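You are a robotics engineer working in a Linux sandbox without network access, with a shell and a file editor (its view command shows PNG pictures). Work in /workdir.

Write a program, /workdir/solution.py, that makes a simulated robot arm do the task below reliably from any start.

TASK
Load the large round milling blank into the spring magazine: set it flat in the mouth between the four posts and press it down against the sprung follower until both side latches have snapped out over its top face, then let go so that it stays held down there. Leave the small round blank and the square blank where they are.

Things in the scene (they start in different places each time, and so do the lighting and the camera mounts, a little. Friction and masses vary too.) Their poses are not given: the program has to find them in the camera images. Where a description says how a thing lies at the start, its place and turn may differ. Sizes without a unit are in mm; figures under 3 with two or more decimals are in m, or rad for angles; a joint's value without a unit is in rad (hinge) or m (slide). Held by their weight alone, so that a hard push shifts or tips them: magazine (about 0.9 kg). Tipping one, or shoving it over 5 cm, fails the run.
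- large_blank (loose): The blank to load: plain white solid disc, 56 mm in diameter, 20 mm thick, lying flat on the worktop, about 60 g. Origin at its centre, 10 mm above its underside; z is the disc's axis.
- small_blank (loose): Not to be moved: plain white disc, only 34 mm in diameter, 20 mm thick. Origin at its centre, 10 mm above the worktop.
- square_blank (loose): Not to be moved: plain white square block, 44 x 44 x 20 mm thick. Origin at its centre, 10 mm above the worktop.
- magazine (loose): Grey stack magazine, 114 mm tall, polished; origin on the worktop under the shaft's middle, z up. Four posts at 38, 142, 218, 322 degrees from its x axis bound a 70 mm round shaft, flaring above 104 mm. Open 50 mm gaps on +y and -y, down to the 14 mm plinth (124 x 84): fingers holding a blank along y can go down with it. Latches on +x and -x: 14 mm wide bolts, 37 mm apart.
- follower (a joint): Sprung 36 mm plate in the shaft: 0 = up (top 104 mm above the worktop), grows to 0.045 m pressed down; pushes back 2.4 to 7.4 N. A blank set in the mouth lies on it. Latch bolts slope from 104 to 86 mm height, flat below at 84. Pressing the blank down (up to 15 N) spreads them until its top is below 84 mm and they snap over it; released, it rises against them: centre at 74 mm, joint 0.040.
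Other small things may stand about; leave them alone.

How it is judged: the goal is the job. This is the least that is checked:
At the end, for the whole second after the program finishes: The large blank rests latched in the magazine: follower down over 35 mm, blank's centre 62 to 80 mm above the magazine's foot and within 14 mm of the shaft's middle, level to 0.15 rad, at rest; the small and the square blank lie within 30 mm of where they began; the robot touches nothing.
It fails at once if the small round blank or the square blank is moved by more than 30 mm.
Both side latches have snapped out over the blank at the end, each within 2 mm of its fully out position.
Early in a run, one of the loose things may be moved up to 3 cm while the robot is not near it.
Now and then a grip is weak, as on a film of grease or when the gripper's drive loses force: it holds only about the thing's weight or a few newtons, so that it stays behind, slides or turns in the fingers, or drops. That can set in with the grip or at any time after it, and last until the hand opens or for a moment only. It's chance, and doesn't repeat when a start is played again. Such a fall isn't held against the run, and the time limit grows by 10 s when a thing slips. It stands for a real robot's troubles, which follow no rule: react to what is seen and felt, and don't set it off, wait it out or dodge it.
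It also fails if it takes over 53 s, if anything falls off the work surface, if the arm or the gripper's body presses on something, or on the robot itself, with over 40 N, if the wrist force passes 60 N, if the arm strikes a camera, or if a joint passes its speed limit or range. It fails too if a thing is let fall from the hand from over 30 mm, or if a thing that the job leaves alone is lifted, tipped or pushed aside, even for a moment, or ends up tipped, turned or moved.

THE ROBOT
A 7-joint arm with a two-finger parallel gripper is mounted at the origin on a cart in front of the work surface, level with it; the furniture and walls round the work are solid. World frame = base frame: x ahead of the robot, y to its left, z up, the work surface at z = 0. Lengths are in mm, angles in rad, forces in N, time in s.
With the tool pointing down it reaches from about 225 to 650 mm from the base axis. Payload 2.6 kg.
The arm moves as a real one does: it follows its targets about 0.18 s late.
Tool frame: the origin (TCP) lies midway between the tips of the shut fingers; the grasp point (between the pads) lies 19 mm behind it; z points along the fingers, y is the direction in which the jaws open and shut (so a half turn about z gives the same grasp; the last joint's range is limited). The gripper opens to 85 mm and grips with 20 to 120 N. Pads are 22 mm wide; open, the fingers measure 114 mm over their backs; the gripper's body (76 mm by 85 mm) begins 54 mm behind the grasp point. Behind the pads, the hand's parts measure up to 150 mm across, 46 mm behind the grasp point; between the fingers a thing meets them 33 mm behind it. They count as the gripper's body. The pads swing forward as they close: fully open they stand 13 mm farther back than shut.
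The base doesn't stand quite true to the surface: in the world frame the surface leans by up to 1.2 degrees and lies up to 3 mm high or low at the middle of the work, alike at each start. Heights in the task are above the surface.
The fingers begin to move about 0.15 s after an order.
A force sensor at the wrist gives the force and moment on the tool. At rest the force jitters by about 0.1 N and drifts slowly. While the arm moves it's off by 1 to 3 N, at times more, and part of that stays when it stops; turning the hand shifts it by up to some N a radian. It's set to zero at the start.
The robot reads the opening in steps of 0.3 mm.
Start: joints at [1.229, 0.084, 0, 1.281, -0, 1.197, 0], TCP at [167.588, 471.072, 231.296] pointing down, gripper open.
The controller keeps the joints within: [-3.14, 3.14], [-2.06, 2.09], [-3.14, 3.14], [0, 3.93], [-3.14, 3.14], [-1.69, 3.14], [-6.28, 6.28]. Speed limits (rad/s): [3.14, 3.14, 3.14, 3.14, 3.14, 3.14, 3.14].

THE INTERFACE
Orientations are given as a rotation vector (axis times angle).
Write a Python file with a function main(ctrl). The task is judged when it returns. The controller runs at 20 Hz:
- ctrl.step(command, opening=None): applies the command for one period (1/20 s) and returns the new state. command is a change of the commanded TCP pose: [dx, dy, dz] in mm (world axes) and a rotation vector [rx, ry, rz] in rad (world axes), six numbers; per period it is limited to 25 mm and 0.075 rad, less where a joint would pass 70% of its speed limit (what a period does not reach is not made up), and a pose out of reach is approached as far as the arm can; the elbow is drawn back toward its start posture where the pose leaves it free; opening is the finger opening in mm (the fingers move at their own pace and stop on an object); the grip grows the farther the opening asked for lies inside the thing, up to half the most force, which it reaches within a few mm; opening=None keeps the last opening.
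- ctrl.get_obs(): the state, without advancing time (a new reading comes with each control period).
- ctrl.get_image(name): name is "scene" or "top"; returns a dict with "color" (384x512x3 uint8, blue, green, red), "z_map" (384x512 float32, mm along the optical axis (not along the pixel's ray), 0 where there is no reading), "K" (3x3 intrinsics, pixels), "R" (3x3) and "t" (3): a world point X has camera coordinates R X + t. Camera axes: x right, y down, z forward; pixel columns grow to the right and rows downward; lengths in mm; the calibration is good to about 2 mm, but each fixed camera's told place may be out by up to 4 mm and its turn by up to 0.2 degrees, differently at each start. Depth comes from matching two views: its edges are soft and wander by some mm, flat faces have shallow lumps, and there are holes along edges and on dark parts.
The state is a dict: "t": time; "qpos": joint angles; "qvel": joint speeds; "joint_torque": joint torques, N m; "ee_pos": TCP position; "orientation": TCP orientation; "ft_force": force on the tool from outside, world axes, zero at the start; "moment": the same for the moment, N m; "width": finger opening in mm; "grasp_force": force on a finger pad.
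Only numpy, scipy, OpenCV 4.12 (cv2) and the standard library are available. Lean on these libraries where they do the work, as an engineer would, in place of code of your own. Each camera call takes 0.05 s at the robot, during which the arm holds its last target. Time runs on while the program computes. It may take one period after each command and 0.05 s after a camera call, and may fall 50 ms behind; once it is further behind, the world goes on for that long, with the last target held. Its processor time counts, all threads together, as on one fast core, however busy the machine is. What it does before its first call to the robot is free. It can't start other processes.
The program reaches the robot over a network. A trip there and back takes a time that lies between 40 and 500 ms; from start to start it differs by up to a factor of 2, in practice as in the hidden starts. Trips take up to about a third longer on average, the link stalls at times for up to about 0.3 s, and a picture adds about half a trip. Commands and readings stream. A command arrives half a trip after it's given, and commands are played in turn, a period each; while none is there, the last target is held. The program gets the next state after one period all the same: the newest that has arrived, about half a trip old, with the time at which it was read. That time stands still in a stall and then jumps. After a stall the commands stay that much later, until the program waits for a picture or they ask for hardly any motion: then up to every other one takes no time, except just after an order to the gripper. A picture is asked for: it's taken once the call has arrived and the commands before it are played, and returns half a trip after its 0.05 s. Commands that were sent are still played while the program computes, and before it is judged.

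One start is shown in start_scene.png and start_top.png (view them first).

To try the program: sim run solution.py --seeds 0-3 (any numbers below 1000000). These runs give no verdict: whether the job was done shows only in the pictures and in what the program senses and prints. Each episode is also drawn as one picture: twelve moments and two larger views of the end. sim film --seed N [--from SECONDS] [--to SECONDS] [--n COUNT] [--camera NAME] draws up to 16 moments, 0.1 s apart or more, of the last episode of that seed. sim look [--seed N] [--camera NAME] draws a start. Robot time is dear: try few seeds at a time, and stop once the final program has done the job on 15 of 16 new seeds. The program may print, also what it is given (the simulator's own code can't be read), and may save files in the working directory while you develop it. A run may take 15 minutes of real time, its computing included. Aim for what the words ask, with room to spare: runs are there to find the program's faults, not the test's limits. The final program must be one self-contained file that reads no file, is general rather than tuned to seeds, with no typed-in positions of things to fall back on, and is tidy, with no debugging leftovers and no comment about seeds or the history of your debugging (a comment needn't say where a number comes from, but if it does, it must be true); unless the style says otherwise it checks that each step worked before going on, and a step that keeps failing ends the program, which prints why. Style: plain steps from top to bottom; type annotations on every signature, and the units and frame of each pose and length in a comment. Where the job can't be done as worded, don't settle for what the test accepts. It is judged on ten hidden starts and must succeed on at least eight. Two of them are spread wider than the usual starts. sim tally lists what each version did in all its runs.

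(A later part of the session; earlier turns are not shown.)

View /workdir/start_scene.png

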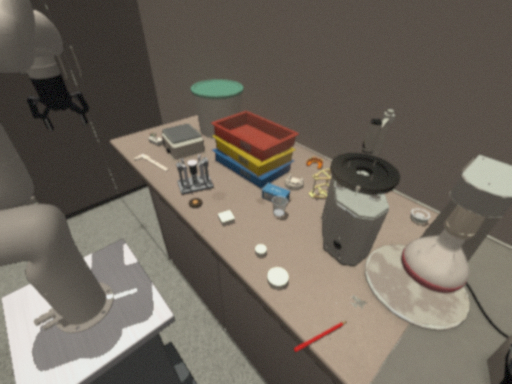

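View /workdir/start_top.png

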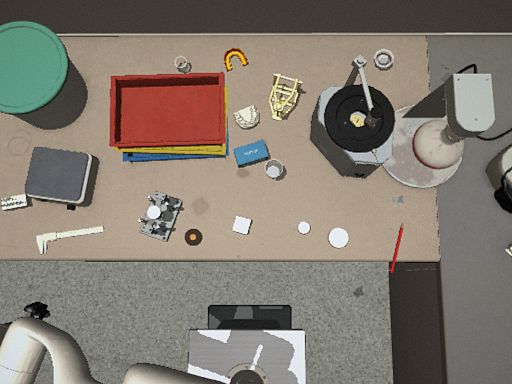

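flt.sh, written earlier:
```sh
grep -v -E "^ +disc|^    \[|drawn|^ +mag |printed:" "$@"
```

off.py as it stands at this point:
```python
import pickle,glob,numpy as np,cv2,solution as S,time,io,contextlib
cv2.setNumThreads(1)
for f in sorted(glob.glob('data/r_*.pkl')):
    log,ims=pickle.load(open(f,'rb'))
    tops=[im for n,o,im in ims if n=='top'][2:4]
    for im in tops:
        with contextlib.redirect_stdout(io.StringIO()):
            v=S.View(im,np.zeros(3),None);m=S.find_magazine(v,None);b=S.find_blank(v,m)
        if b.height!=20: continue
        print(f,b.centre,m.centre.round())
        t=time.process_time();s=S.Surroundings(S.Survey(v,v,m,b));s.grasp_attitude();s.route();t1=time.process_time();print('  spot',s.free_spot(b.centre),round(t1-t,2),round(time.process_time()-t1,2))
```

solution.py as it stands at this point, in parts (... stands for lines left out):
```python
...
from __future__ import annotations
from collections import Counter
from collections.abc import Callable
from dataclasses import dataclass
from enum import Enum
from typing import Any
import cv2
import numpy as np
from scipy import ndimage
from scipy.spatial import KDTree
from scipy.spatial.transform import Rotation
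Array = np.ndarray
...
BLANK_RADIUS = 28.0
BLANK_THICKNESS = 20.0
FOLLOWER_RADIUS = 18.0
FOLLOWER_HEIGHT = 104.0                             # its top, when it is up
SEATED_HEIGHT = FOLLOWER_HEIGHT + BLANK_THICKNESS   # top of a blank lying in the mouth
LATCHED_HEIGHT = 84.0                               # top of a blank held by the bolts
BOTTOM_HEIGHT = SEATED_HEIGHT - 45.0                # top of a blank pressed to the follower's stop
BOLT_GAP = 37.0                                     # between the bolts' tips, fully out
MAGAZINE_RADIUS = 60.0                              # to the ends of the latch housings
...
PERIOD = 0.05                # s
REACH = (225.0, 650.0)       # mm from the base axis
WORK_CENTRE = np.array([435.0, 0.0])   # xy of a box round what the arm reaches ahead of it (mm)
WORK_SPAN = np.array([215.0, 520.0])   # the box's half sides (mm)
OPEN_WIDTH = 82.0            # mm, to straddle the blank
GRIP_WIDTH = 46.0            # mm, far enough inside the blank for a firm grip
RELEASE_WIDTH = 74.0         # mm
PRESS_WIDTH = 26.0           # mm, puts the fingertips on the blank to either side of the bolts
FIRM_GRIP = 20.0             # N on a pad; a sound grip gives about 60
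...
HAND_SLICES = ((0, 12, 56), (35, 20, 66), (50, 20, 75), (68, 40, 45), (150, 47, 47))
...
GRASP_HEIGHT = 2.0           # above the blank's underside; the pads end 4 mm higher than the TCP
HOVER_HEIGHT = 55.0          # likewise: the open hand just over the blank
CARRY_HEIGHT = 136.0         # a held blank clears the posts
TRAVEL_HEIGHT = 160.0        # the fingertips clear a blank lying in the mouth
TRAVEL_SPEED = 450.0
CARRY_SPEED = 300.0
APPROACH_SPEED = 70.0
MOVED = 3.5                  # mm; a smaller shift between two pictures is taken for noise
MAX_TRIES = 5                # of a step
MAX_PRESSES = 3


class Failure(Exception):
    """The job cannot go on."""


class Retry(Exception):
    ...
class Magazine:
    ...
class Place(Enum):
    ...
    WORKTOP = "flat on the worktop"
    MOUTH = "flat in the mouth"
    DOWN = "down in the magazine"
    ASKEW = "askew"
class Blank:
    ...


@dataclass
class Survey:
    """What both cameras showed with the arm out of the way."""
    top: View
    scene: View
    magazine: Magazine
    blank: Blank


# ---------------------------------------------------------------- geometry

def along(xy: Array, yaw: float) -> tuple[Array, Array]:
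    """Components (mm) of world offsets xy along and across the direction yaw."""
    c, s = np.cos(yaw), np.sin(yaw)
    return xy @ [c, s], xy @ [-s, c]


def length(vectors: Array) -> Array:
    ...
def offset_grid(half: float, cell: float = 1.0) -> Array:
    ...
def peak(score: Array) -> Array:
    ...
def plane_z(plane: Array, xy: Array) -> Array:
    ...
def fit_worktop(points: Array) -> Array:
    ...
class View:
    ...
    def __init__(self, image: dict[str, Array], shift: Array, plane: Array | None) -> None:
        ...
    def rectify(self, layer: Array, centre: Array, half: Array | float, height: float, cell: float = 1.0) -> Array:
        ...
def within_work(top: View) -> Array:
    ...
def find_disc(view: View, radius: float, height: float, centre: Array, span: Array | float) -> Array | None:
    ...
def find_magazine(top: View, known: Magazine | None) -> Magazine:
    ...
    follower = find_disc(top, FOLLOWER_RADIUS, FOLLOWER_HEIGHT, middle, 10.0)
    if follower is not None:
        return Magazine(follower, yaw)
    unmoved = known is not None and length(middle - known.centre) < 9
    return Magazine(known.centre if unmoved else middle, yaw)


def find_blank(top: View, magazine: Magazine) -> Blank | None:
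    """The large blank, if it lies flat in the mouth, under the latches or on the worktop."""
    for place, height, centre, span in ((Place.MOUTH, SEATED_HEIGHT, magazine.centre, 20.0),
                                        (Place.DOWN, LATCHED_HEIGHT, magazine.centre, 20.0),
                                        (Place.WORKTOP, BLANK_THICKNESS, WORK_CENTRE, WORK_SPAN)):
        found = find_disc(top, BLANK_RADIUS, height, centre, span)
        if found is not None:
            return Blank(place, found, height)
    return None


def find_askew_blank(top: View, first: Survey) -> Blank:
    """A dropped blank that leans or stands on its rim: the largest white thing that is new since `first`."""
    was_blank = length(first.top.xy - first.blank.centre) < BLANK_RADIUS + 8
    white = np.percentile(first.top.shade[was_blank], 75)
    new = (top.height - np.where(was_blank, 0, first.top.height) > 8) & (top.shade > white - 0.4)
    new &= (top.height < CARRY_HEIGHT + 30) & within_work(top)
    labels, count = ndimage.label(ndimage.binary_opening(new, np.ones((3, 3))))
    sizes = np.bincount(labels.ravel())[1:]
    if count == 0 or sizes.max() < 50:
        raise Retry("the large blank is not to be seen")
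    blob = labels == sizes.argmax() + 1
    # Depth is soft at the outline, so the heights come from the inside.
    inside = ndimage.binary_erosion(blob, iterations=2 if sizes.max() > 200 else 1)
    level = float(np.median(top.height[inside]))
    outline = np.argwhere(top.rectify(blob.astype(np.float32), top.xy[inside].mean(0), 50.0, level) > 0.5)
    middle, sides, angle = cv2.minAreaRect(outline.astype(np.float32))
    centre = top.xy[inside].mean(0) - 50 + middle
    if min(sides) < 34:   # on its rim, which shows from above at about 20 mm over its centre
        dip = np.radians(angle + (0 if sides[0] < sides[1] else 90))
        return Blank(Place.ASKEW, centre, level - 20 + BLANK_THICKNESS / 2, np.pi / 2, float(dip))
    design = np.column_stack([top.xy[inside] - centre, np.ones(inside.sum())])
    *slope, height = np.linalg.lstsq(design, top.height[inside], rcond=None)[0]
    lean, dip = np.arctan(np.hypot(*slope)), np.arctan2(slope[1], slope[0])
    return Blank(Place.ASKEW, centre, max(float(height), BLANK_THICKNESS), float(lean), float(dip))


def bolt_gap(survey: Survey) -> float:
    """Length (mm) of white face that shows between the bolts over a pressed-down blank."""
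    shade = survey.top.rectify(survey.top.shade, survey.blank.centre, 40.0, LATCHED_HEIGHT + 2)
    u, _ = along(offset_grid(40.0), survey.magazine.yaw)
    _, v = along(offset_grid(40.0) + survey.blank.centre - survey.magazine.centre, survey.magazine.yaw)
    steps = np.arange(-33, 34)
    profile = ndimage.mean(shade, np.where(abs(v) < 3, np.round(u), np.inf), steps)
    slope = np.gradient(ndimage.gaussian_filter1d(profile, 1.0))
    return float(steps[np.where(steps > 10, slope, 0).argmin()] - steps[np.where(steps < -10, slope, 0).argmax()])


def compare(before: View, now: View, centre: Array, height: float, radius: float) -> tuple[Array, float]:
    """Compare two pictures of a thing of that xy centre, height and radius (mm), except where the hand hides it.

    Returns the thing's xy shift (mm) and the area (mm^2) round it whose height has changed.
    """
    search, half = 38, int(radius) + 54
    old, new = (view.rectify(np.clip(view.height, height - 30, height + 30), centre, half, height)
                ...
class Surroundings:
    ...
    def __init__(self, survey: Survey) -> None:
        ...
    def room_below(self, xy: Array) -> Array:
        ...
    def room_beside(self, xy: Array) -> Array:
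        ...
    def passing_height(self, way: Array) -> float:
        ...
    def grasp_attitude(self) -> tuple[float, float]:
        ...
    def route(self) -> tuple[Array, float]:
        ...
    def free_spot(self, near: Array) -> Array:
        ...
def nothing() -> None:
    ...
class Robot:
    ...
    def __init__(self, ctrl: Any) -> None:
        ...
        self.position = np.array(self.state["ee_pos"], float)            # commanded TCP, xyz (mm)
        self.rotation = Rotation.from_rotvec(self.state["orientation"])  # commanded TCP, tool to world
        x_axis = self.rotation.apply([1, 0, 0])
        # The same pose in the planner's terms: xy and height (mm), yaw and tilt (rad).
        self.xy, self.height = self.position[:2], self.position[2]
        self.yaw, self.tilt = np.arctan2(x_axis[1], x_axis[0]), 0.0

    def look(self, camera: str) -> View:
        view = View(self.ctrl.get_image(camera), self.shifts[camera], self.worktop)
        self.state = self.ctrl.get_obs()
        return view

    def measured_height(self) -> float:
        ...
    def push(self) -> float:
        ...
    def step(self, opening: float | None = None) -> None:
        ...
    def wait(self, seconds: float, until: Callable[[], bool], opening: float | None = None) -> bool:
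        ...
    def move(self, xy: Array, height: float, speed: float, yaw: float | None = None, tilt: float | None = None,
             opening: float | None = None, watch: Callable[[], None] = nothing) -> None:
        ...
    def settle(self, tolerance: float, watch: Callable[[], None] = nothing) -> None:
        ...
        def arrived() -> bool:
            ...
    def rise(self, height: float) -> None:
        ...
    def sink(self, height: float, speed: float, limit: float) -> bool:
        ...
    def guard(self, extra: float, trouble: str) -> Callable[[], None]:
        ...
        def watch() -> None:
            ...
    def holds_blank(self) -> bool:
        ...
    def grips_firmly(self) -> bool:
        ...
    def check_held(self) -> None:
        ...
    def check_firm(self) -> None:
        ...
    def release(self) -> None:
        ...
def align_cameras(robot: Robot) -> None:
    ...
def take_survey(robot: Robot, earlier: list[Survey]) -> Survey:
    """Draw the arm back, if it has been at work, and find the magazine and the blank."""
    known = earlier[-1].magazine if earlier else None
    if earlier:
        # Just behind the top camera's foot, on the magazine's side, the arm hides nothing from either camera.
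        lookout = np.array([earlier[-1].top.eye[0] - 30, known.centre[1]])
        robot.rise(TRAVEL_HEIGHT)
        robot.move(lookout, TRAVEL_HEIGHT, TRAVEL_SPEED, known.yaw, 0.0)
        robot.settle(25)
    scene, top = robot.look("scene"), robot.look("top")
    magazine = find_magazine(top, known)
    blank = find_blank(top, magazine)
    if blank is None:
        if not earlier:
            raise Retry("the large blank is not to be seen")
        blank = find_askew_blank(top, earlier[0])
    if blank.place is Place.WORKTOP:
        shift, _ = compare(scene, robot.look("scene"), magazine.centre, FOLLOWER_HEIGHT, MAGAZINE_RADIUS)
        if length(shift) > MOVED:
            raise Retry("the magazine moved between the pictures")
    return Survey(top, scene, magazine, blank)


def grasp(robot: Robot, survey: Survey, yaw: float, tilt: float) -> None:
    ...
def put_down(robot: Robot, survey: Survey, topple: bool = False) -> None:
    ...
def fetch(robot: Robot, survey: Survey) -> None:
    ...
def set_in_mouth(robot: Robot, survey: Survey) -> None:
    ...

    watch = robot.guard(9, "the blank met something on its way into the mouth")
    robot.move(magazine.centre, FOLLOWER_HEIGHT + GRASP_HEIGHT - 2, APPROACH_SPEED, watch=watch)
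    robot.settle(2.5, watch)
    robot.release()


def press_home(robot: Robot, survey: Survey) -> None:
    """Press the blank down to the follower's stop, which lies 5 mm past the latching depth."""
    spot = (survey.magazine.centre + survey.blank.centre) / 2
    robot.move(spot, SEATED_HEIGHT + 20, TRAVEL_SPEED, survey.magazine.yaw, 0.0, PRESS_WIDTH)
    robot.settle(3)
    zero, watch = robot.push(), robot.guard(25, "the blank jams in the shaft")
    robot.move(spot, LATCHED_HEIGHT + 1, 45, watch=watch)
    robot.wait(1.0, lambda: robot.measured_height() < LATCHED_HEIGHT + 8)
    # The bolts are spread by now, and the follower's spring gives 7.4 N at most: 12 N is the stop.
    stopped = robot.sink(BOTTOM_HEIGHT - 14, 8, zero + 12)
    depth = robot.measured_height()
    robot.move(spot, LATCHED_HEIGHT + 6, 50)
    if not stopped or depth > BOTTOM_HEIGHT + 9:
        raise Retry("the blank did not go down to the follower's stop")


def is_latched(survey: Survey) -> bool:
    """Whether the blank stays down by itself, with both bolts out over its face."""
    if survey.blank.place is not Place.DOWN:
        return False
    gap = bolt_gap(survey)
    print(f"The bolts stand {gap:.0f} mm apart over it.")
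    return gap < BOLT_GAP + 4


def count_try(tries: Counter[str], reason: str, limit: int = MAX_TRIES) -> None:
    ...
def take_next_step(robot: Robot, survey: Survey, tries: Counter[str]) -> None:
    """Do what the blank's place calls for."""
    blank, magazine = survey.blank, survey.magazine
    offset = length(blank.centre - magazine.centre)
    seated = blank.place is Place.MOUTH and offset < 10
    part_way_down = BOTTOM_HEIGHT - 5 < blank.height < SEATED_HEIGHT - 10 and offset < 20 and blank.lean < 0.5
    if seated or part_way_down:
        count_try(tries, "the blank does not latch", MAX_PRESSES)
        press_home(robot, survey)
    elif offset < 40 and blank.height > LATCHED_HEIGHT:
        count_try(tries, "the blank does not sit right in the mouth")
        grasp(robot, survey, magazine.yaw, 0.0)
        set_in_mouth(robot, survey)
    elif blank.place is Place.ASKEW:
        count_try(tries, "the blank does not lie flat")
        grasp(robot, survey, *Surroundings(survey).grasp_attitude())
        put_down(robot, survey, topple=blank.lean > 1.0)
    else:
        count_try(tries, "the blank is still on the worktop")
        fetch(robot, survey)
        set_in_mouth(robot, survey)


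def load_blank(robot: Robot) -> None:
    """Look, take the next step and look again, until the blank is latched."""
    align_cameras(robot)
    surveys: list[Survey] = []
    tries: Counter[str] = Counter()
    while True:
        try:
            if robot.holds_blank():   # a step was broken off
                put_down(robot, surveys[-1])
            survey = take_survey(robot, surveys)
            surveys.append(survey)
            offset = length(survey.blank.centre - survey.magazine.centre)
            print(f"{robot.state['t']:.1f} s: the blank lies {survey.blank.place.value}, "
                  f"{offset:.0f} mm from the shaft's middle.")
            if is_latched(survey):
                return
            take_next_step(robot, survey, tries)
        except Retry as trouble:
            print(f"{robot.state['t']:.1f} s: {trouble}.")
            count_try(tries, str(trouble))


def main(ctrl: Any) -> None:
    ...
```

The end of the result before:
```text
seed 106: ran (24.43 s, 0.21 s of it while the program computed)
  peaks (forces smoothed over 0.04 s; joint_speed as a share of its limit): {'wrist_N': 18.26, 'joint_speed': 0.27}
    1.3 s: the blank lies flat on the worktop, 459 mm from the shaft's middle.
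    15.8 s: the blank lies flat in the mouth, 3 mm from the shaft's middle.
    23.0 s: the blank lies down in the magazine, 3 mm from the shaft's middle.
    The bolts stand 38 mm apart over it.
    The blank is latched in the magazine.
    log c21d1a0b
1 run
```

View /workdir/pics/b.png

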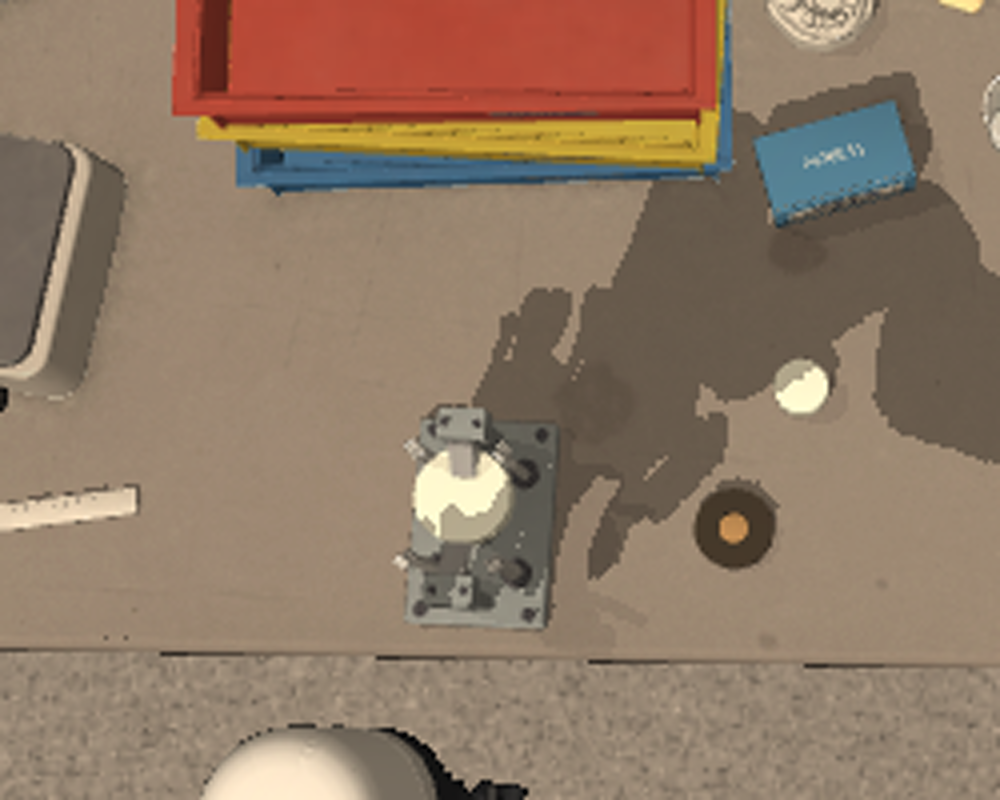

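```bash
cd /workdir; cp solution.py v_c.py; cat > e5.py <<'E'
exec(open('ed.py').read())
func('bolt_gap','''
def bolt_gap(survey: Survey) -> float:
    """Distance (mm) between the bolts' tips over a pressed-down blank; infinite if either does not show."""
    shade = survey.top.rectify(survey.top.shade, survey.magazine.centre, 40.0, LATCHED_HEIGHT + 2)
    u, v = along(offset_grid(40.0), survey.magazine.yaw)
    steps = np.arange(10, 28)
    gap = 0.0
    for side in (1, -1):
        profile = ndimage.mean(shade, np.where(abs(v) < 3, np.round(side * u), np.inf), steps)
        darkening = -np.gradient(ndimage.gaussian_filter1d(profile, 1.0))[3:-3]
        gap += steps[3 + darkening.argmax()] if darkening.max() > 0.015 else np.inf
    return float(gap)
''')
rep('''    new = (top.height - np.where(was_blank, 0, first.top.height) > 8) & (top.shade > white - 0.4)
''','''    # It may lie in shadow; only at the grey magazine, which may have moved too, must it be really bright.
    darkest = white - np.where(length(top.xy - magazine.centre) < MAGAZINE_RADIUS + 20, 0.35, 0.65)
    new = (top.height - np.where(was_blank, 0, first.top.height) > 8) & (top.shade > darkest)
''')
rep("def find_askew_blank(top: View, first: Survey)","def find_askew_blank(top: View, magazine: Magazine, first: Survey)")
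rep("find_askew_blank(top, earlier[0])","find_askew_blank(top, magazine, earlier[0])")
func('grasp','''
def try_grip(robot: Robot, height: float) -> bool:
    """Close the fingers at that height (mm) and lift a little. If the grip is not firm, set down and let go."""
    robot.wait(1.3, lambda: robot.grips_firmly() or robot.state["width"] < GRIP_WIDTH + 2, GRIP_WIDTH)
    try:
        robot.check_firm()
        robot.move(robot.xy, height + 8, APPROACH_SPEED, watch=robot.check_firm)
        robot.settle(4, robot.check_firm)
        return True
    except Retry as trouble:
        robot.report(str(trouble))
    if robot.holds_blank():
        robot.move(robot.xy, height, APPROACH_SPEED)
        robot.settle(2.5)
    robot.release()
    return False


def grasp(robot: Robot, survey: Survey, yaw: float, tilt: float) -> None:
    """Grip the blank at that yaw and tilt (rad) and lift it just clear of its support."""
    blank = survey.blank
    underside = blank.height - BLANK_THICKNESS
    hover = underside + HOVER_HEIGHT
    robot.move(blank.centre, max(TRAVEL_HEIGHT, hover), TRAVEL_SPEED, yaw, tilt, OPEN_WIDTH)
    # On the worktop the scene camera can tell whether it still lies there, so a second try needs no survey.
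    for _ in range(2 if blank.place is Place.WORKTOP else 1):
        robot.move(blank.centre, hover, CARRY_SPEED, opening=OPEN_WIDTH)
        robot.settle(4)
        if blank.place is Place.WORKTOP:
            shift, changed = compare(survey.scene, robot.look("scene"), blank.centre, blank.height, BLANK_RADIUS)
            if length(shift) > MOVED or changed > 150:
                raise Retry("the blank or a thing beside it has moved")
        watch = robot.guard(7, "the fingers met something on their way down")
        robot.move(blank.centre, underside + GRASP_HEIGHT, APPROACH_SPEED, watch=watch)
        robot.settle(1.5, watch)
        if try_grip(robot, underside + GRASP_HEIGHT):
            return
    raise Retry("the blank could not be gripped")
''')
func('press_home','''
def press_home(robot: Robot, survey: Survey) -> None:
    """Press the blank down to the follower's stop, 5 mm past the latching depth, and centre it there."""
    offset = survey.blank.centre - survey.magazine.centre
    spot = survey.magazine.centre + offset / 2
    robot.move(spot, SEATED_HEIGHT + 20, TRAVEL_SPEED, survey.magazine.yaw, 0.0, PRESS_WIDTH)
    robot.settle(3)
    zero, watch = robot.push(), robot.guard(25, "the blank jams in the shaft")
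    robot.move(spot, LATCHED_HEIGHT + 1, 45, watch=watch)
    robot.wait(1.0, lambda: robot.measured_height() < LATCHED_HEIGHT + 8)
    # The bolts are spread by now, and the follower's spring gives 7.4 N at most: 12 N is the stop.
    stopped = robot.sink(BOTTOM_HEIGHT - 14, 8, zero + 12)
    depth = robot.measured_height()
    if not stopped or depth > BOTTOM_HEIGHT + 9:
        raise Retry("the blank did not go down to the follower's stop")
    # Just off the stop the blank slides with the fingertips. The loaded arm gives outward by about 1 mm.
    robot.move(spot, depth + 1, 30)
    robot.move(spot - offset - spot / length(spot), depth + 1, 15)
    robot.wait(0.15, lambda: False)
    robot.move(robot.xy, LATCHED_HEIGHT + 6, 50)
''')
func('is_latched','''
def is_latched(robot: Robot, survey: Survey) -> bool:
    """Whether the blank stays down by itself, with both bolts out and well over its face."""
    if survey.blank.place is not Place.DOWN:
        return False
    gap = bolt_gap(survey)
    robot.report(f"the bolts stand {gap:.0f} mm apart")
    toward_bolt, _ = survey.offset()
    return bool(gap < BOLT_GAP + 4 and abs(toward_bolt) < 5)
''')
rep('''    magazine: Magazine
    blank: Blank
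''','''    magazine: Magazine
    blank: Blank

    def offset(self) -> tuple[Array, Array]:
        """The blank's centre from the shaft's middle, along and across the latches' axis (mm)."""
        return along(self.blank.centre - self.magazine.centre, self.magazine.yaw)
''')
rep('''    seated = blank.place is Place.MOUTH and offset < 10
''','''    seated = blank.place is Place.MOUTH and offset < 10 and abs(survey.offset()[0]) < 6
''')
rep('''    if seated or part_way_down:
''','''    if blank.place is Place.DOWN and robot.state["t"] > TIME_LIMIT - 10:
        raise Failure("the blank stays down, but the bolts are in doubt and no time is left to press again")
    if seated or part_way_down:
''')
rep("MAX_PRESSES = 3","MAX_PRESSES = 3\nTIME_LIMIT = 53.0            # s")
rep('''            offset = length(survey.blank.centre - survey.magazine.centre)
            print(f"{robot.state['t']:.1f} s: the blank lies {survey.blank.place.value}, "
                  f"{offset:.0f} mm from the shaft's middle.")
            if is_latched(survey):
''','''            u, v = survey.offset()
            robot.report(f"the blank lies {survey.blank.place.value}, ({u:.0f}, {v:.0f}) mm from the shaft's middle")
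            if is_latched(robot, survey):
''')
rep('''            print(f"{robot.state['t']:.1f} s: {trouble}.")''','''            robot.report(str(trouble))''')
rep('''    def look(self''','''    def report(self, text: str) -> None:
        print(f"{self.state['t']:.1f} s: {text}.")

    def look(self''')
open('solution.py','w').write(s)
E
python3 e5.py; awk 'length>120' solution.py; cat > off2.py <<'E'
import pickle,glob,numpy as np,solution as S
for f in sorted(glob.glob('data/r_*.pkl')):
    log,ims=pickle.load(open(f,'rb'))
    tops=[im for n,o,im in ims if n=='top'];v0=S.View(tops[0],np.zeros(3),None);m=m0=S.find_magazine(v0,None);first=S.Survey(v0,v0,m,S.find_blank(v0,m));out=''
    for im in tops[2:]:
        v=S.View(im,np.zeros(3),v0.plane);m=S.find_magazine(v,m);b=S.find_blank(v,m)
        if b is None or S.length(b.centre-first.blank.centre)>60 and b.height!=84:
            try: a=S.find_askew_blank(v,m,first); out+=f" askew[{np.round(a.centre-(b.centre if b else 0))} h{a.height:.0f} l{a.lean:.2f}]"
            except S.Retry: out+=' askew none'
    s=S.Survey(v,v,m,b);print(f[7:15],b.place.name,np.round(s.offset(),1),S.bolt_gap(s),out)
E
python3 off2.py; cat solution.py wrap_tail.py > dev.py; sim run dev.py --seeds 106,9 | tee o1.txt | sh flt.sh
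```

```text
0fa9cbcc DOWN [ 1.  -0.1] 36.0  askew[[-1.  1.] h122 l0.31]
2a57833a DOWN [0.7 1.9] 37.0  askew[[1. 2.] h121 l0.25]
2bc85537 DOWN [ 4.7 11.1] 40.0  askew[[2. 1.] h122 l0.13]
341bcade DOWN [0.9 3.5] 38.0  askew[[0. 1.] h124 l0.11]
3ebf3d0a DOWN [2.3 4.4] 36.0  askew[[1. 0.] h122 l0.40]
6009dff8 DOWN [3.2 0. ] 37.0  askew[[-1.  2.] h122 l0.05]
6e3b112c DOWN [3.8 1.2] 38.0  askew[[1. 4.] h121 l0.42]
74e03a64 DOWN [1.  0.1] 36.0  askew[[ 402. -139.] h36 l1.57] askew[[-1.  1.] h121 l0.31]
95204026 DOWN [4.1 0.1] 36.0  askew[[0. 3.] h122 l0.08]
9eb93b0e DOWN [2.6 2.5] 36.0  askew[[1. 1.] h122 l0.10]
bc6d06ba DOWN [2.6 1.8] 37.0  askew[[ 1. -1.] h122 l0.25]
c21d1a0b DOWN [2.9 3.1] 38.0  askew[[ 0. -1.] h123 l0.04]
d0d79c8c DOWN [-3.   8.5] 39.0  askew[[-2.  0.] h122 l0.06]
f20a5e24 DOWN [8.2 7.6] 38.0  askew[[-0.  3.] h121 l0.44]
fe74cdac DOWN [5.1 4.4] 38.0  askew[[2. 2.] h122 l0.17]
inja.pkl DOWN [3.  0.2] 36.0  askew[[-2. -1.] h20 l0.07] askew[[1. 4.] h119 l0.45]
injb.pkl DOWN [-3.   8.5] 39.0  askew[[-2.  0.] h122 l0.06]
injc.pkl DOWN [1.  0.1] 36.0  askew[[ 402. -139.] h36 l1.57] askew[[-1.  1.] h121 l0.31]
seed 106: ran (24.94 s, 0.21 s of it while the program computed)
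  peaks (forces smoothed over 0.04 s; joint_speed as a share of its limit): {'wrist_N': 18.33, 'joint_speed': 0.27}
    1.3 s: the blank lies flat on the worktop, (42, -457) mm from the shaft's middle.
    15.8 s: the blank lies flat in the mouth, (2, -2) mm from the shaft's middle.
    23.6 s: the blank lies down in the magazine, (1, 0) mm from the shaft's middle.
    23.6 s: the bolts stand 38 mm apart.
    The blank is latched in the magazine.
    log c21d1a0b
seed 9: ran (30.06 s, 0.35 s of it while the program computed)
  peaks (forces smoothed over 0.04 s; joint_speed as a share of its limit): {'wrist_N': 18.01, 'joint_speed': 0.57}
    1.4 s: the blank lies flat on the worktop, (107, -250) mm from the shaft's middle.
    5.3 s: the blank or a thing beside it has moved.
    8.3 s: the blank lies flat on the worktop, (97, -228) mm from the shaft's middle.
    21.2 s: the blank lies flat in the mouth, (2, 3) mm from the shaft's middle.
    28.6 s: the blank lies down in the magazine, (0, 0) mm from the shaft's middle.
    28.6 s: the bolts stand 35 mm apart.
    The blank is latched in the magazine.
    log 9eb93b0e
2 run
```

```bash
cd /workdir; sim run solution.py --seeds 200-207 | tee f2.txt | grep -v -E "printed:|drawn"
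```

```text
seed 200: ran (30.6 s, 0.21 s of it while the program computed)
  peaks (forces smoothed over 0.04 s; joint_speed as a share of its limit): {'wrist_N': 21.06, 'joint_speed': 0.32}
    1.8 s: the blank lies flat on the worktop, (181, -313) mm from the shaft's middle.
    5.5 s: the blank or a thing beside it has moved.
    8.6 s: the blank lies flat on the worktop, (215, -326) mm from the shaft's middle.
    21.3 s: the blank lies flat in the mouth, (0, 0) mm from the shaft's middle.
    29.2 s: the blank lies down in the magazine, (0, 0) mm from the shaft's middle.
    29.2 s: the bolts stand 37 mm apart.
    The blank is latched in the magazine.
seed 201: ran (31.51 s, 0.13 s of it while the program computed)
  peaks (forces smoothed over 0.04 s; joint_speed as a share of its limit): {'wrist_N': 17.27, 'joint_speed': 0.41}
    1.7 s: the blank lies flat on the worktop, (-163, -347) mm from the shaft's middle.
    5.6 s: the blank or a thing beside it has moved.
    9.0 s: the blank lies flat on the worktop, (-173, -343) mm from the shaft's middle.
    22.1 s: the blank lies flat in the mouth, (1, 1) mm from the shaft's middle.
    30.1 s: the blank lies down in the magazine, (1, 1) mm from the shaft's middle.
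    30.1 s: the bolts stand 36 mm apart.
    The blank is latched in the magazine.
seed 202: ran (24.36 s, 0.08 s of it while the program computed)
  peaks (forces smoothed over 0.04 s; joint_speed as a share of its limit): {'wrist_N': 19.04, 'joint_speed': 0.28}
    1.6 s: the blank lies flat on the worktop, (-67, -452) mm from the shaft's middle.
    16.0 s: the blank lies flat in the mouth, (0, 0) mm from the shaft's middle.
    23.0 s: the blank lies down in the magazine, (1, 1) mm from the shaft's middle.
    23.0 s: the bolts stand 35 mm apart.
    The blank is latched in the magazine.
seed 203: ran (26.89 s, 0.21 s of it while the program computed)
  peaks (forces smoothed over 0.04 s; joint_speed as a share of its limit): {'wrist_N': 16.95, 'joint_speed': 0.38}
    1.2 s: the blank lies flat on the worktop, (60, -161) mm from the shaft's middle.
    4.2 s: the blank or a thing beside it has moved.
    6.7 s: the blank lies flat on the worktop, (31, -157) mm from the shaft's middle.
    17.7 s: the blank lies flat in the mouth, (1, 2) mm from the shaft's middle.
    25.6 s: the blank lies down in the magazine, (1, 0) mm from the shaft's middle.
    25.6 s: the bolts stand 37 mm apart.
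    The blank is latched in the magazine.
seed 204: ran (23.96 s, 0.07 s of it while the program computed)
  peaks (forces smoothed over 0.04 s; joint_speed as a share of its limit): {'wrist_N': 16.22, 'joint_speed': 0.36}
    1.3 s: the blank lies flat on the worktop, (72, -514) mm from the shaft's middle.
    14.7 s: the blank lies flat in the mouth, (2, -3) mm from the shaft's middle.
    22.6 s: the blank lies down in the magazine, (1, 0) mm from the shaft's middle.
    22.6 s: the bolts stand 37 mm apart.
    The blank is latched in the magazine.
seed 205: ran (26.88 s, 0.13 s of it while the program computed)
  peaks (forces smoothed over 0.04 s; joint_speed as a share of its limit): {'wrist_N': 20.41, 'joint_speed': 0.37}
    1.9 s: the blank lies flat on the worktop, (43, -392) mm from the shaft's middle.
    16.9 s: the blank lies flat in the mouth, (0, -2) mm from the shaft's middle.
    25.5 s: the blank lies down in the magazine, (1, -1) mm from the shaft's middle.
    25.5 s: the bolts stand 37 mm apart.
    The blank is latched in the magazine.
seed 206: ran (30.73 s, 0.07 s of it while the program computed)
  peaks (forces smoothed over 0.04 s; joint_speed as a share of its limit): {'wrist_N': 18.45, 'joint_speed': 0.38}
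    1.6 s: the blank lies flat on the worktop, (-24, -467) mm from the shaft's middle.
    5.6 s: the blank or a thing beside it has moved.
    8.9 s: the blank lies flat on the worktop, (-38, -453) mm from the shaft's middle.
    22.0 s: the blank lies flat in the mouth, (0, 0) mm from the shaft's middle.
    29.4 s: the blank lies down in the magazine, (1, 0) mm from the shaft's middle.
    29.4 s: the bolts stand 34 mm apart.
    The blank is latched in the magazine.
seed 207: ran (29.82 s, 0.12 s of it while the program computed)
  peaks (forces smoothed over 0.04 s; joint_speed as a share of its limit): {'wrist_N': 17.58, 'joint_speed': 0.34}
    1.5 s: the blank lies flat on the worktop, (-74, -583) mm from the shaft's middle.
    7.7 s: the grip has gone weak.
    20.5 s: the blank lies flat in the mouth, (-1, -2) mm from the shaft's middle.
    28.4 s: the blank lies down in the magazine, (1, -1) mm from the shaft's middle.
    28.4 s: the bolts stand 36 mm apart.
    The blank is latched in the magazine.
8 run
```

```bash
cd /workdir; sim run solution.py --seeds 208-215 | tee f3.txt | grep -v -E "printed:|drawn"; cat > mont.py <<'E'
import re,cv2,numpy as np
fs=[m for f in('f2.txt','f3.txt') for m in re.findall(r'seed (\d+) drawn, picture: (\S+)',open(f).read())]
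A=[];B=[]
for s,f in fs:
    a=cv2.imread(f)
    t=cv2.resize(a[840:1000,110:450],None,fx=1.4,fy=1.4,interpolation=cv2.INTER_CUBIC);cv2.putText(t,s,(3,215),0,.6,(0,255,255),2);A.append(t)
    p,q=a[80:185,90:210],a[530:635,990:1110]
    t=cv2.resize(np.hstack([p,cv2.absdiff(p,q)*2]),None,fx=2,fy=2,interpolation=cv2.INTER_CUBIC);cv2.putText(t,s,(3,200),0,.6,(0,255,255),2);B.append(t)
for L,n in((A,'a'),(B,'b')): cv2.imwrite(f'pics/{n}.png',np.vstack([np.hstack(L[i:i+4]) for i in range(0,16,4)]))
E
python3 mont.py
```

View /workdir/pics/a.png

View /workdir/pics/b.png

```text
seed 208: ran (24.24 s, 0.08 s of it while the program computed)
  peaks (forces smoothed over 0.04 s; joint_speed as a share of its limit): {'wrist_N': 18.35, 'joint_speed': 0.31}
    1.8 s: the blank lies flat on the worktop, (-11, -227) mm from the shaft's middle.
    14.8 s: the blank lies flat in the mouth, (0, 0) mm from the shaft's middle.
    22.9 s: the blank lies down in the magazine, (1, -0) mm from the shaft's middle.
    22.9 s: the bolts stand 39 mm apart.
    The blank is latched in the magazine.
seed 209: ran (29.1 s, 0.13 s of it while the program computed)
  peaks (forces smoothed over 0.04 s; joint_speed as a share of its limit): {'wrist_N': 16.34, 'joint_speed': 0.5}
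    1.2 s: the blank lies flat on the worktop, (97, -476) mm from the shaft's middle.
    4.7 s: the blank or a thing beside it has moved.
    7.8 s: the blank lies flat on the worktop, (95, -451) mm from the shaft's middle.
    20.1 s: the blank lies flat in the mouth, (2, -3) mm from the shaft's middle.
    27.8 s: the blank lies down in the magazine, (1, 0) mm from the shaft's middle.
    27.8 s: the bolts stand 38 mm apart.
    The blank is latched in the magazine.
seed 210: ran (25.16 s, 0.13 s of it while the program computed)
  peaks (forces smoothed over 0.04 s; joint_speed as a share of its limit): {'wrist_N': 17.45, 'joint_speed': 0.25}
    1.5 s: the blank lies flat on the worktop, (-14, -147) mm from the shaft's middle.
    4.2 s: the blank or a thing beside it has moved.
    6.5 s: the blank lies flat on the worktop, (-31, -128) mm from the shaft's middle.
    16.7 s: the blank lies flat in the mouth, (-0, -2) mm from the shaft's middle.
    23.8 s: the blank lies down in the magazine, (-0, -1) mm from the shaft's middle.
    23.8 s: the bolts stand 35 mm apart.
    The blank is latched in the magazine.
seed 211: ran (25.67 s, 0.08 s of it while the program computed)
  peaks (forces smoothed over 0.04 s; joint_speed as a share of its limit): {'wrist_N': 19.39, 'joint_speed': 0.36}
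    1.6 s: the blank lies flat on the worktop, (-145, -406) mm from the shaft's middle.
    16.6 s: the blank lies flat in the mouth, (1, -2) mm from the shaft's middle.
    24.3 s: the blank lies down in the magazine, (2, -0) mm from the shaft's middle.
    24.3 s: the bolts stand 38 mm apart.
    The blank is latched in the magazine.
seed 212: ran (25.46 s, 0.08 s of it while the program computed)
  peaks (forces smoothed over 0.04 s; joint_speed as a share of its limit): {'wrist_N': 19.56, 'joint_speed': 0.45}
    1.7 s: the blank lies flat on the worktop, (-73, -436) mm from the shaft's middle.
    16.4 s: the blank lies flat in the mouth, (2, -1) mm from the shaft's middle.
    24.1 s: the blank lies down in the magazine, (1, -0) mm from the shaft's middle.
    24.1 s: the bolts stand 37 mm apart.
    The blank is latched in the magazine.
seed 213: ran (21.42 s, 0.15 s of it while the program computed)
  peaks (forces smoothed over 0.04 s; joint_speed as a share of its limit): {'wrist_N': 15.89, 'joint_speed': 0.29}
    1.1 s: the blank lies flat on the worktop, (116, -83) mm from the shaft's middle.
    12.9 s: the blank lies flat in the mouth, (0, -2) mm from the shaft's middle.
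    20.1 s: the blank lies down in the magazine, (1, 0) mm from the shaft's middle.
    20.1 s: the bolts stand 35 mm apart.
    The blank is latched in the magazine.
seed 214: ran (34.63 s, 0.13 s of it while the program computed)
  peaks (forces smoothed over 0.04 s; joint_speed as a share of its limit): {'wrist_N': 19.62, 'joint_speed': 0.38}
    1.8 s: the blank lies flat on the worktop, (-248, -632) mm from the shaft's middle.
    6.0 s: the blank or a thing beside it has moved.
    10.1 s: the blank lies flat on the worktop, (-248, -621) mm from the shaft's middle.
    25.6 s: the blank lies flat in the mouth, (1, -3) mm from the shaft's middle.
    33.3 s: the blank lies down in the magazine, (2, -1) mm from the shaft's middle.
    33.3 s: the bolts stand 37 mm apart.
    The blank is latched in the magazine.
seed 215: ran (27.88 s, 0.08 s of it while the program computed)
  peaks (forces smoothed over 0.04 s; joint_speed as a share of its limit): {'wrist_N': 19.78, 'joint_speed': 0.28}
    1.5 s: the blank lies flat on the worktop, (-44, -276) mm from the shaft's middle.
    4.9 s: the blank or a thing beside it has moved.
    7.7 s: the blank lies flat on the worktop, (-59, -270) mm from the shaft's middle.
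    19.2 s: the blank lies flat in the mouth, (1, -0) mm from the shaft's middle.
    26.5 s: the blank lies down in the magazine, (1, 1) mm from the shaft's middle.
    26.5 s: the bolts stand 38 mm apart.
    The blank is latched in the magazine.
8 run
```

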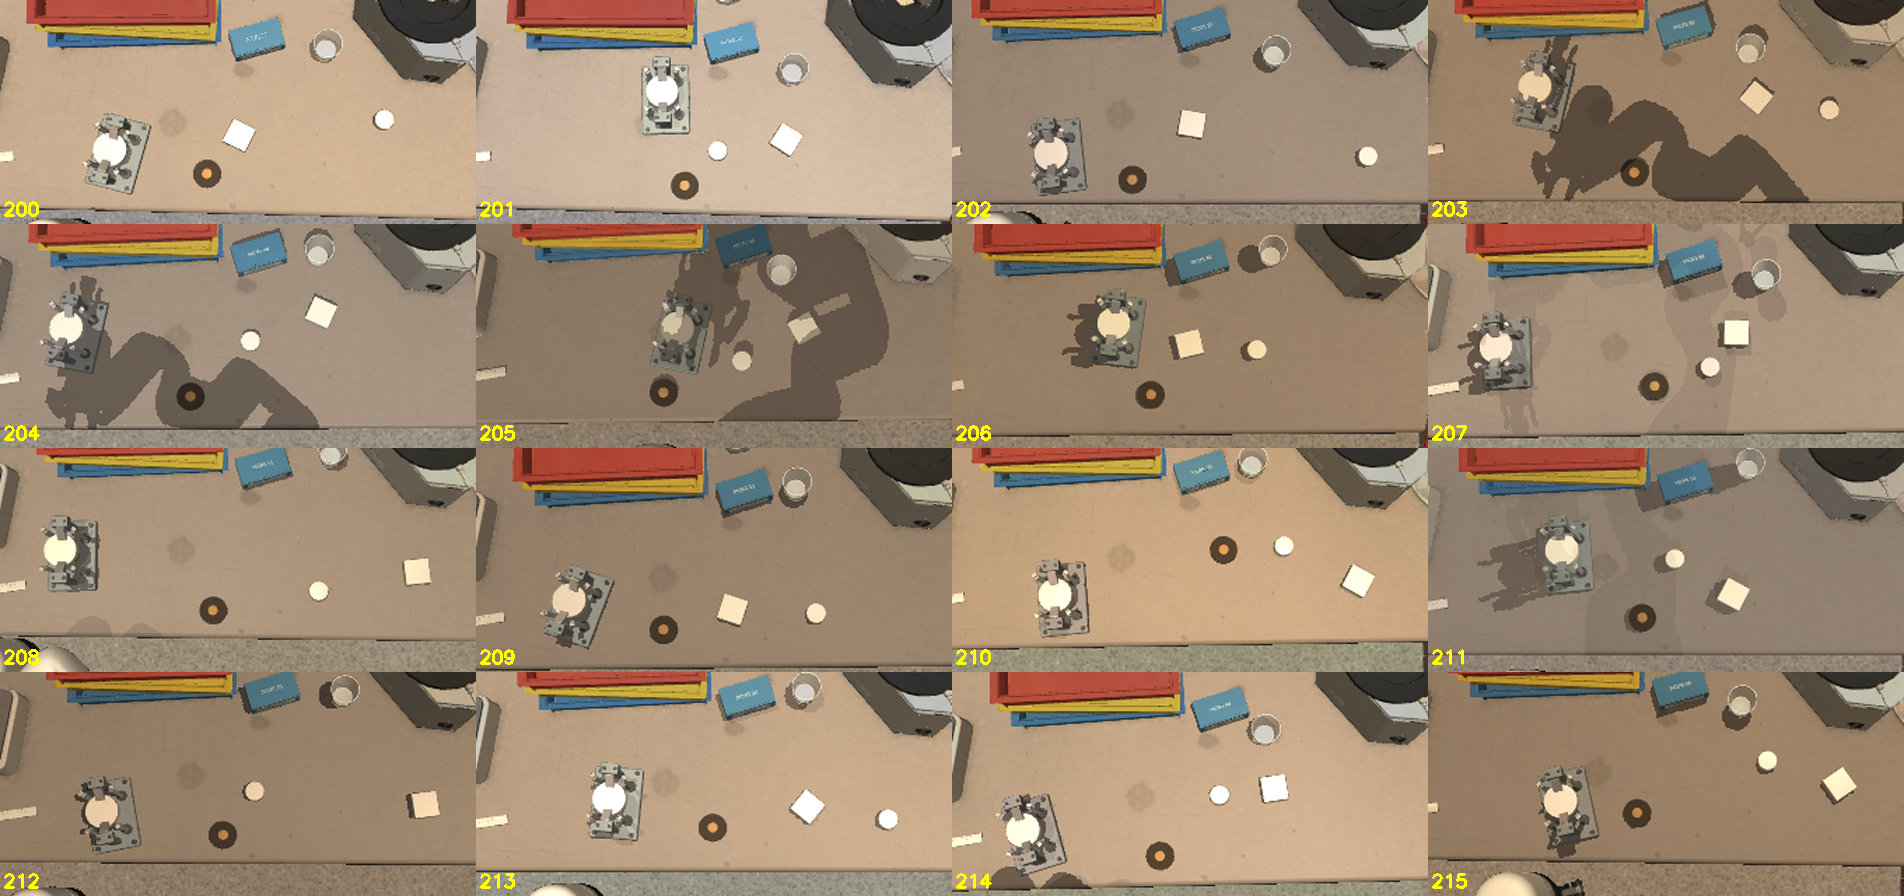

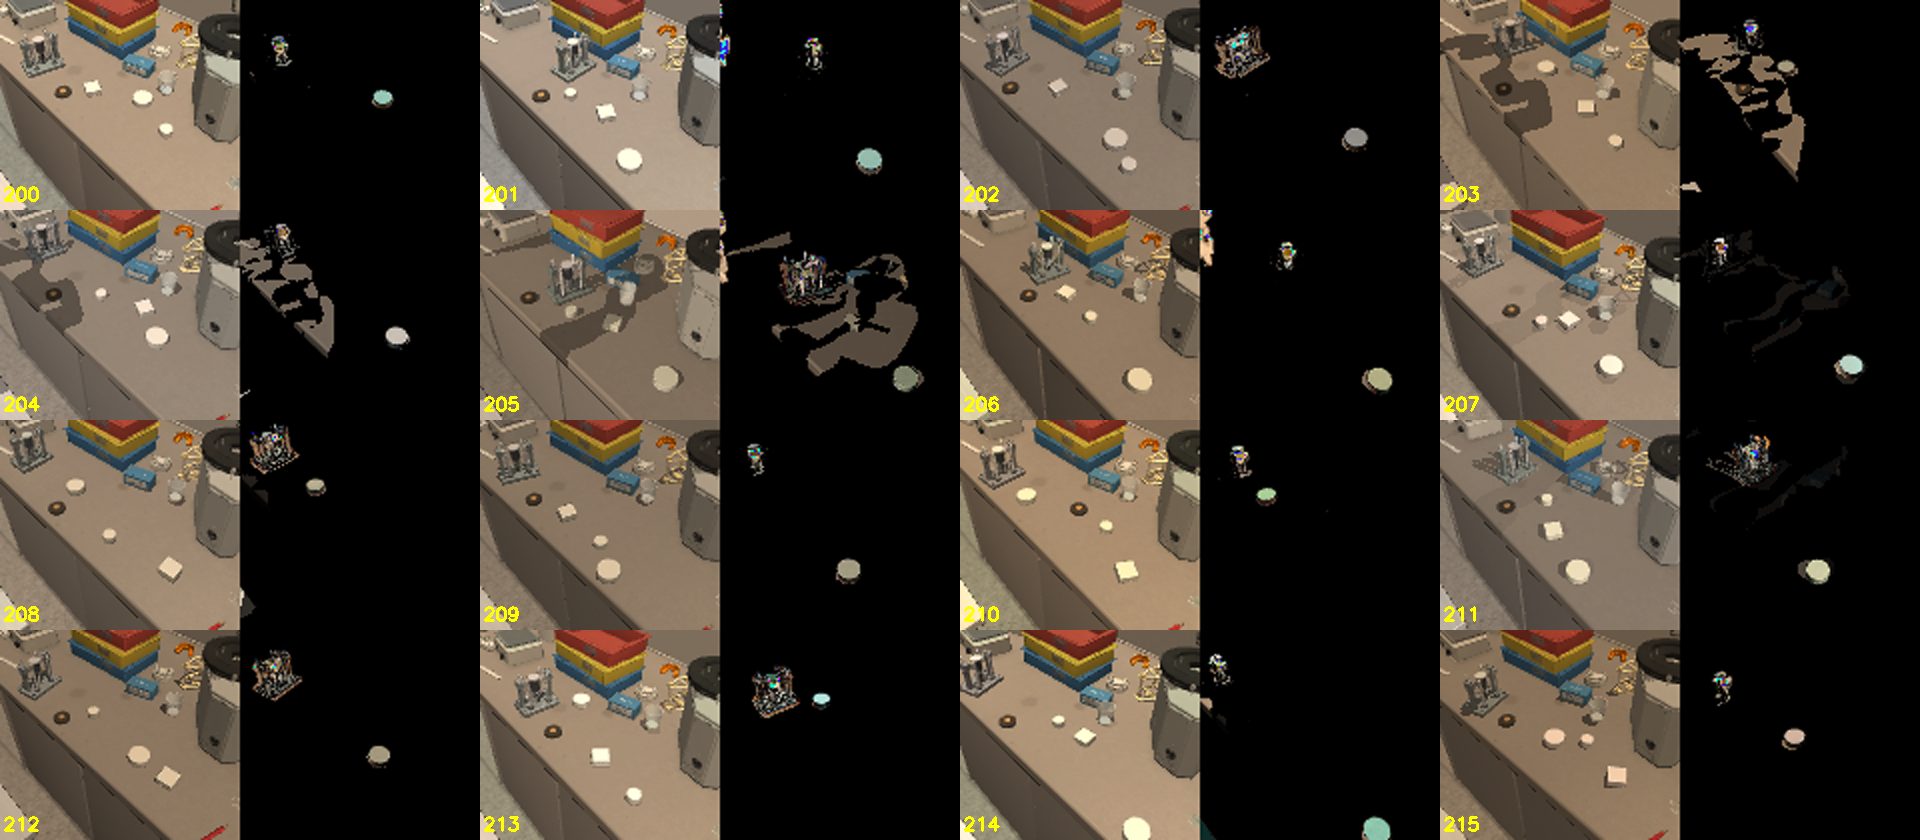

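```bash
cd /workdir; grep -n -i -E "dbg|seed|debug|open\(|pickle" solution.py; python3 - <<'E'
import ast,re
s=open('solution.py').read();t=ast.parse(s)
for n in ast.walk(t):
    if isinstance(n,ast.FunctionDef):
        if n.returns is None or any(a.annotation is None and a.arg!='self' for a in n.args.args): print('unannotated',n.name)
        if len(re.findall(r'\b'+n.name+r'\b',s))<2: print('unused',n.name)
for c in re.findall(r'^([A-Z_]+) =',s,re.M):
    if len(re.findall(r'\b'+c+r'\b',s))<2: print('unused',c)
print(len(s.splitlines()),'lines')
E
sim tally
```

```text
unused main
738 lines
version 1, probe.py: 4 runs, on seeds 0-3; peak wrist force 0 N, highest fall 0 mm, largest shift of a thing to be left alone 0 mm
version 2, dev.py: 2 runs, on seeds 0-1; peak wrist force 17 N, highest fall 0 mm, largest shift of a thing to be left alone 0 mm
version 3, dev.py: 3 runs, on seeds 0-2; peak wrist force 28 N, highest fall 0 mm, largest shift of a thing to be left alone 0 mm
version 4, dev.py: 8 runs, on seeds 3-10; peak wrist force 23 N, highest fall 0 mm, largest shift of a thing to be left alone 0 mm
version 5, dev.py: 4 runs, on seeds 5,11-13; peak wrist force 21 N, highest fall 0 mm, largest shift of a thing to be left alone 0 mm
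version 6, inj_a.py: 1 runs, on seeds 6; peak wrist force 16 N, highest fall 97 mm, largest shift of a thing to be left alone 0 mm
version 7, inj_b.py: 1 runs, on seeds 13; peak wrist force 19 N, highest fall 15 mm, largest shift of a thing to be left alone 0 mm
version 8, inj_c.py: 1 runs, on seeds 6; peak wrist force 29 N, highest fall 6 mm, largest shift of a thing to be left alone 0 mm
version 9, solution.py: 8 runs, on seeds 100-107; peak wrist force 24 N, highest fall 0 mm, largest shift of a thing to be left alone 0 mm
version 10, dev.py: 1 runs, on seeds 106; peak wrist force 18 N, highest fall 0 mm, largest shift of a thing to be left alone 0 mm
version 11, dev.py: 2 runs, on seeds 9,106; peak wrist force 18 N, highest fall 0 mm, largest shift of a thing to be left alone 0 mm
version 12, solution.py as it stands: 16 runs, on seeds 200-215; peak wrist force 21 N, highest fall 1 mm, largest shift of a thing to be left alone 0 mm
```

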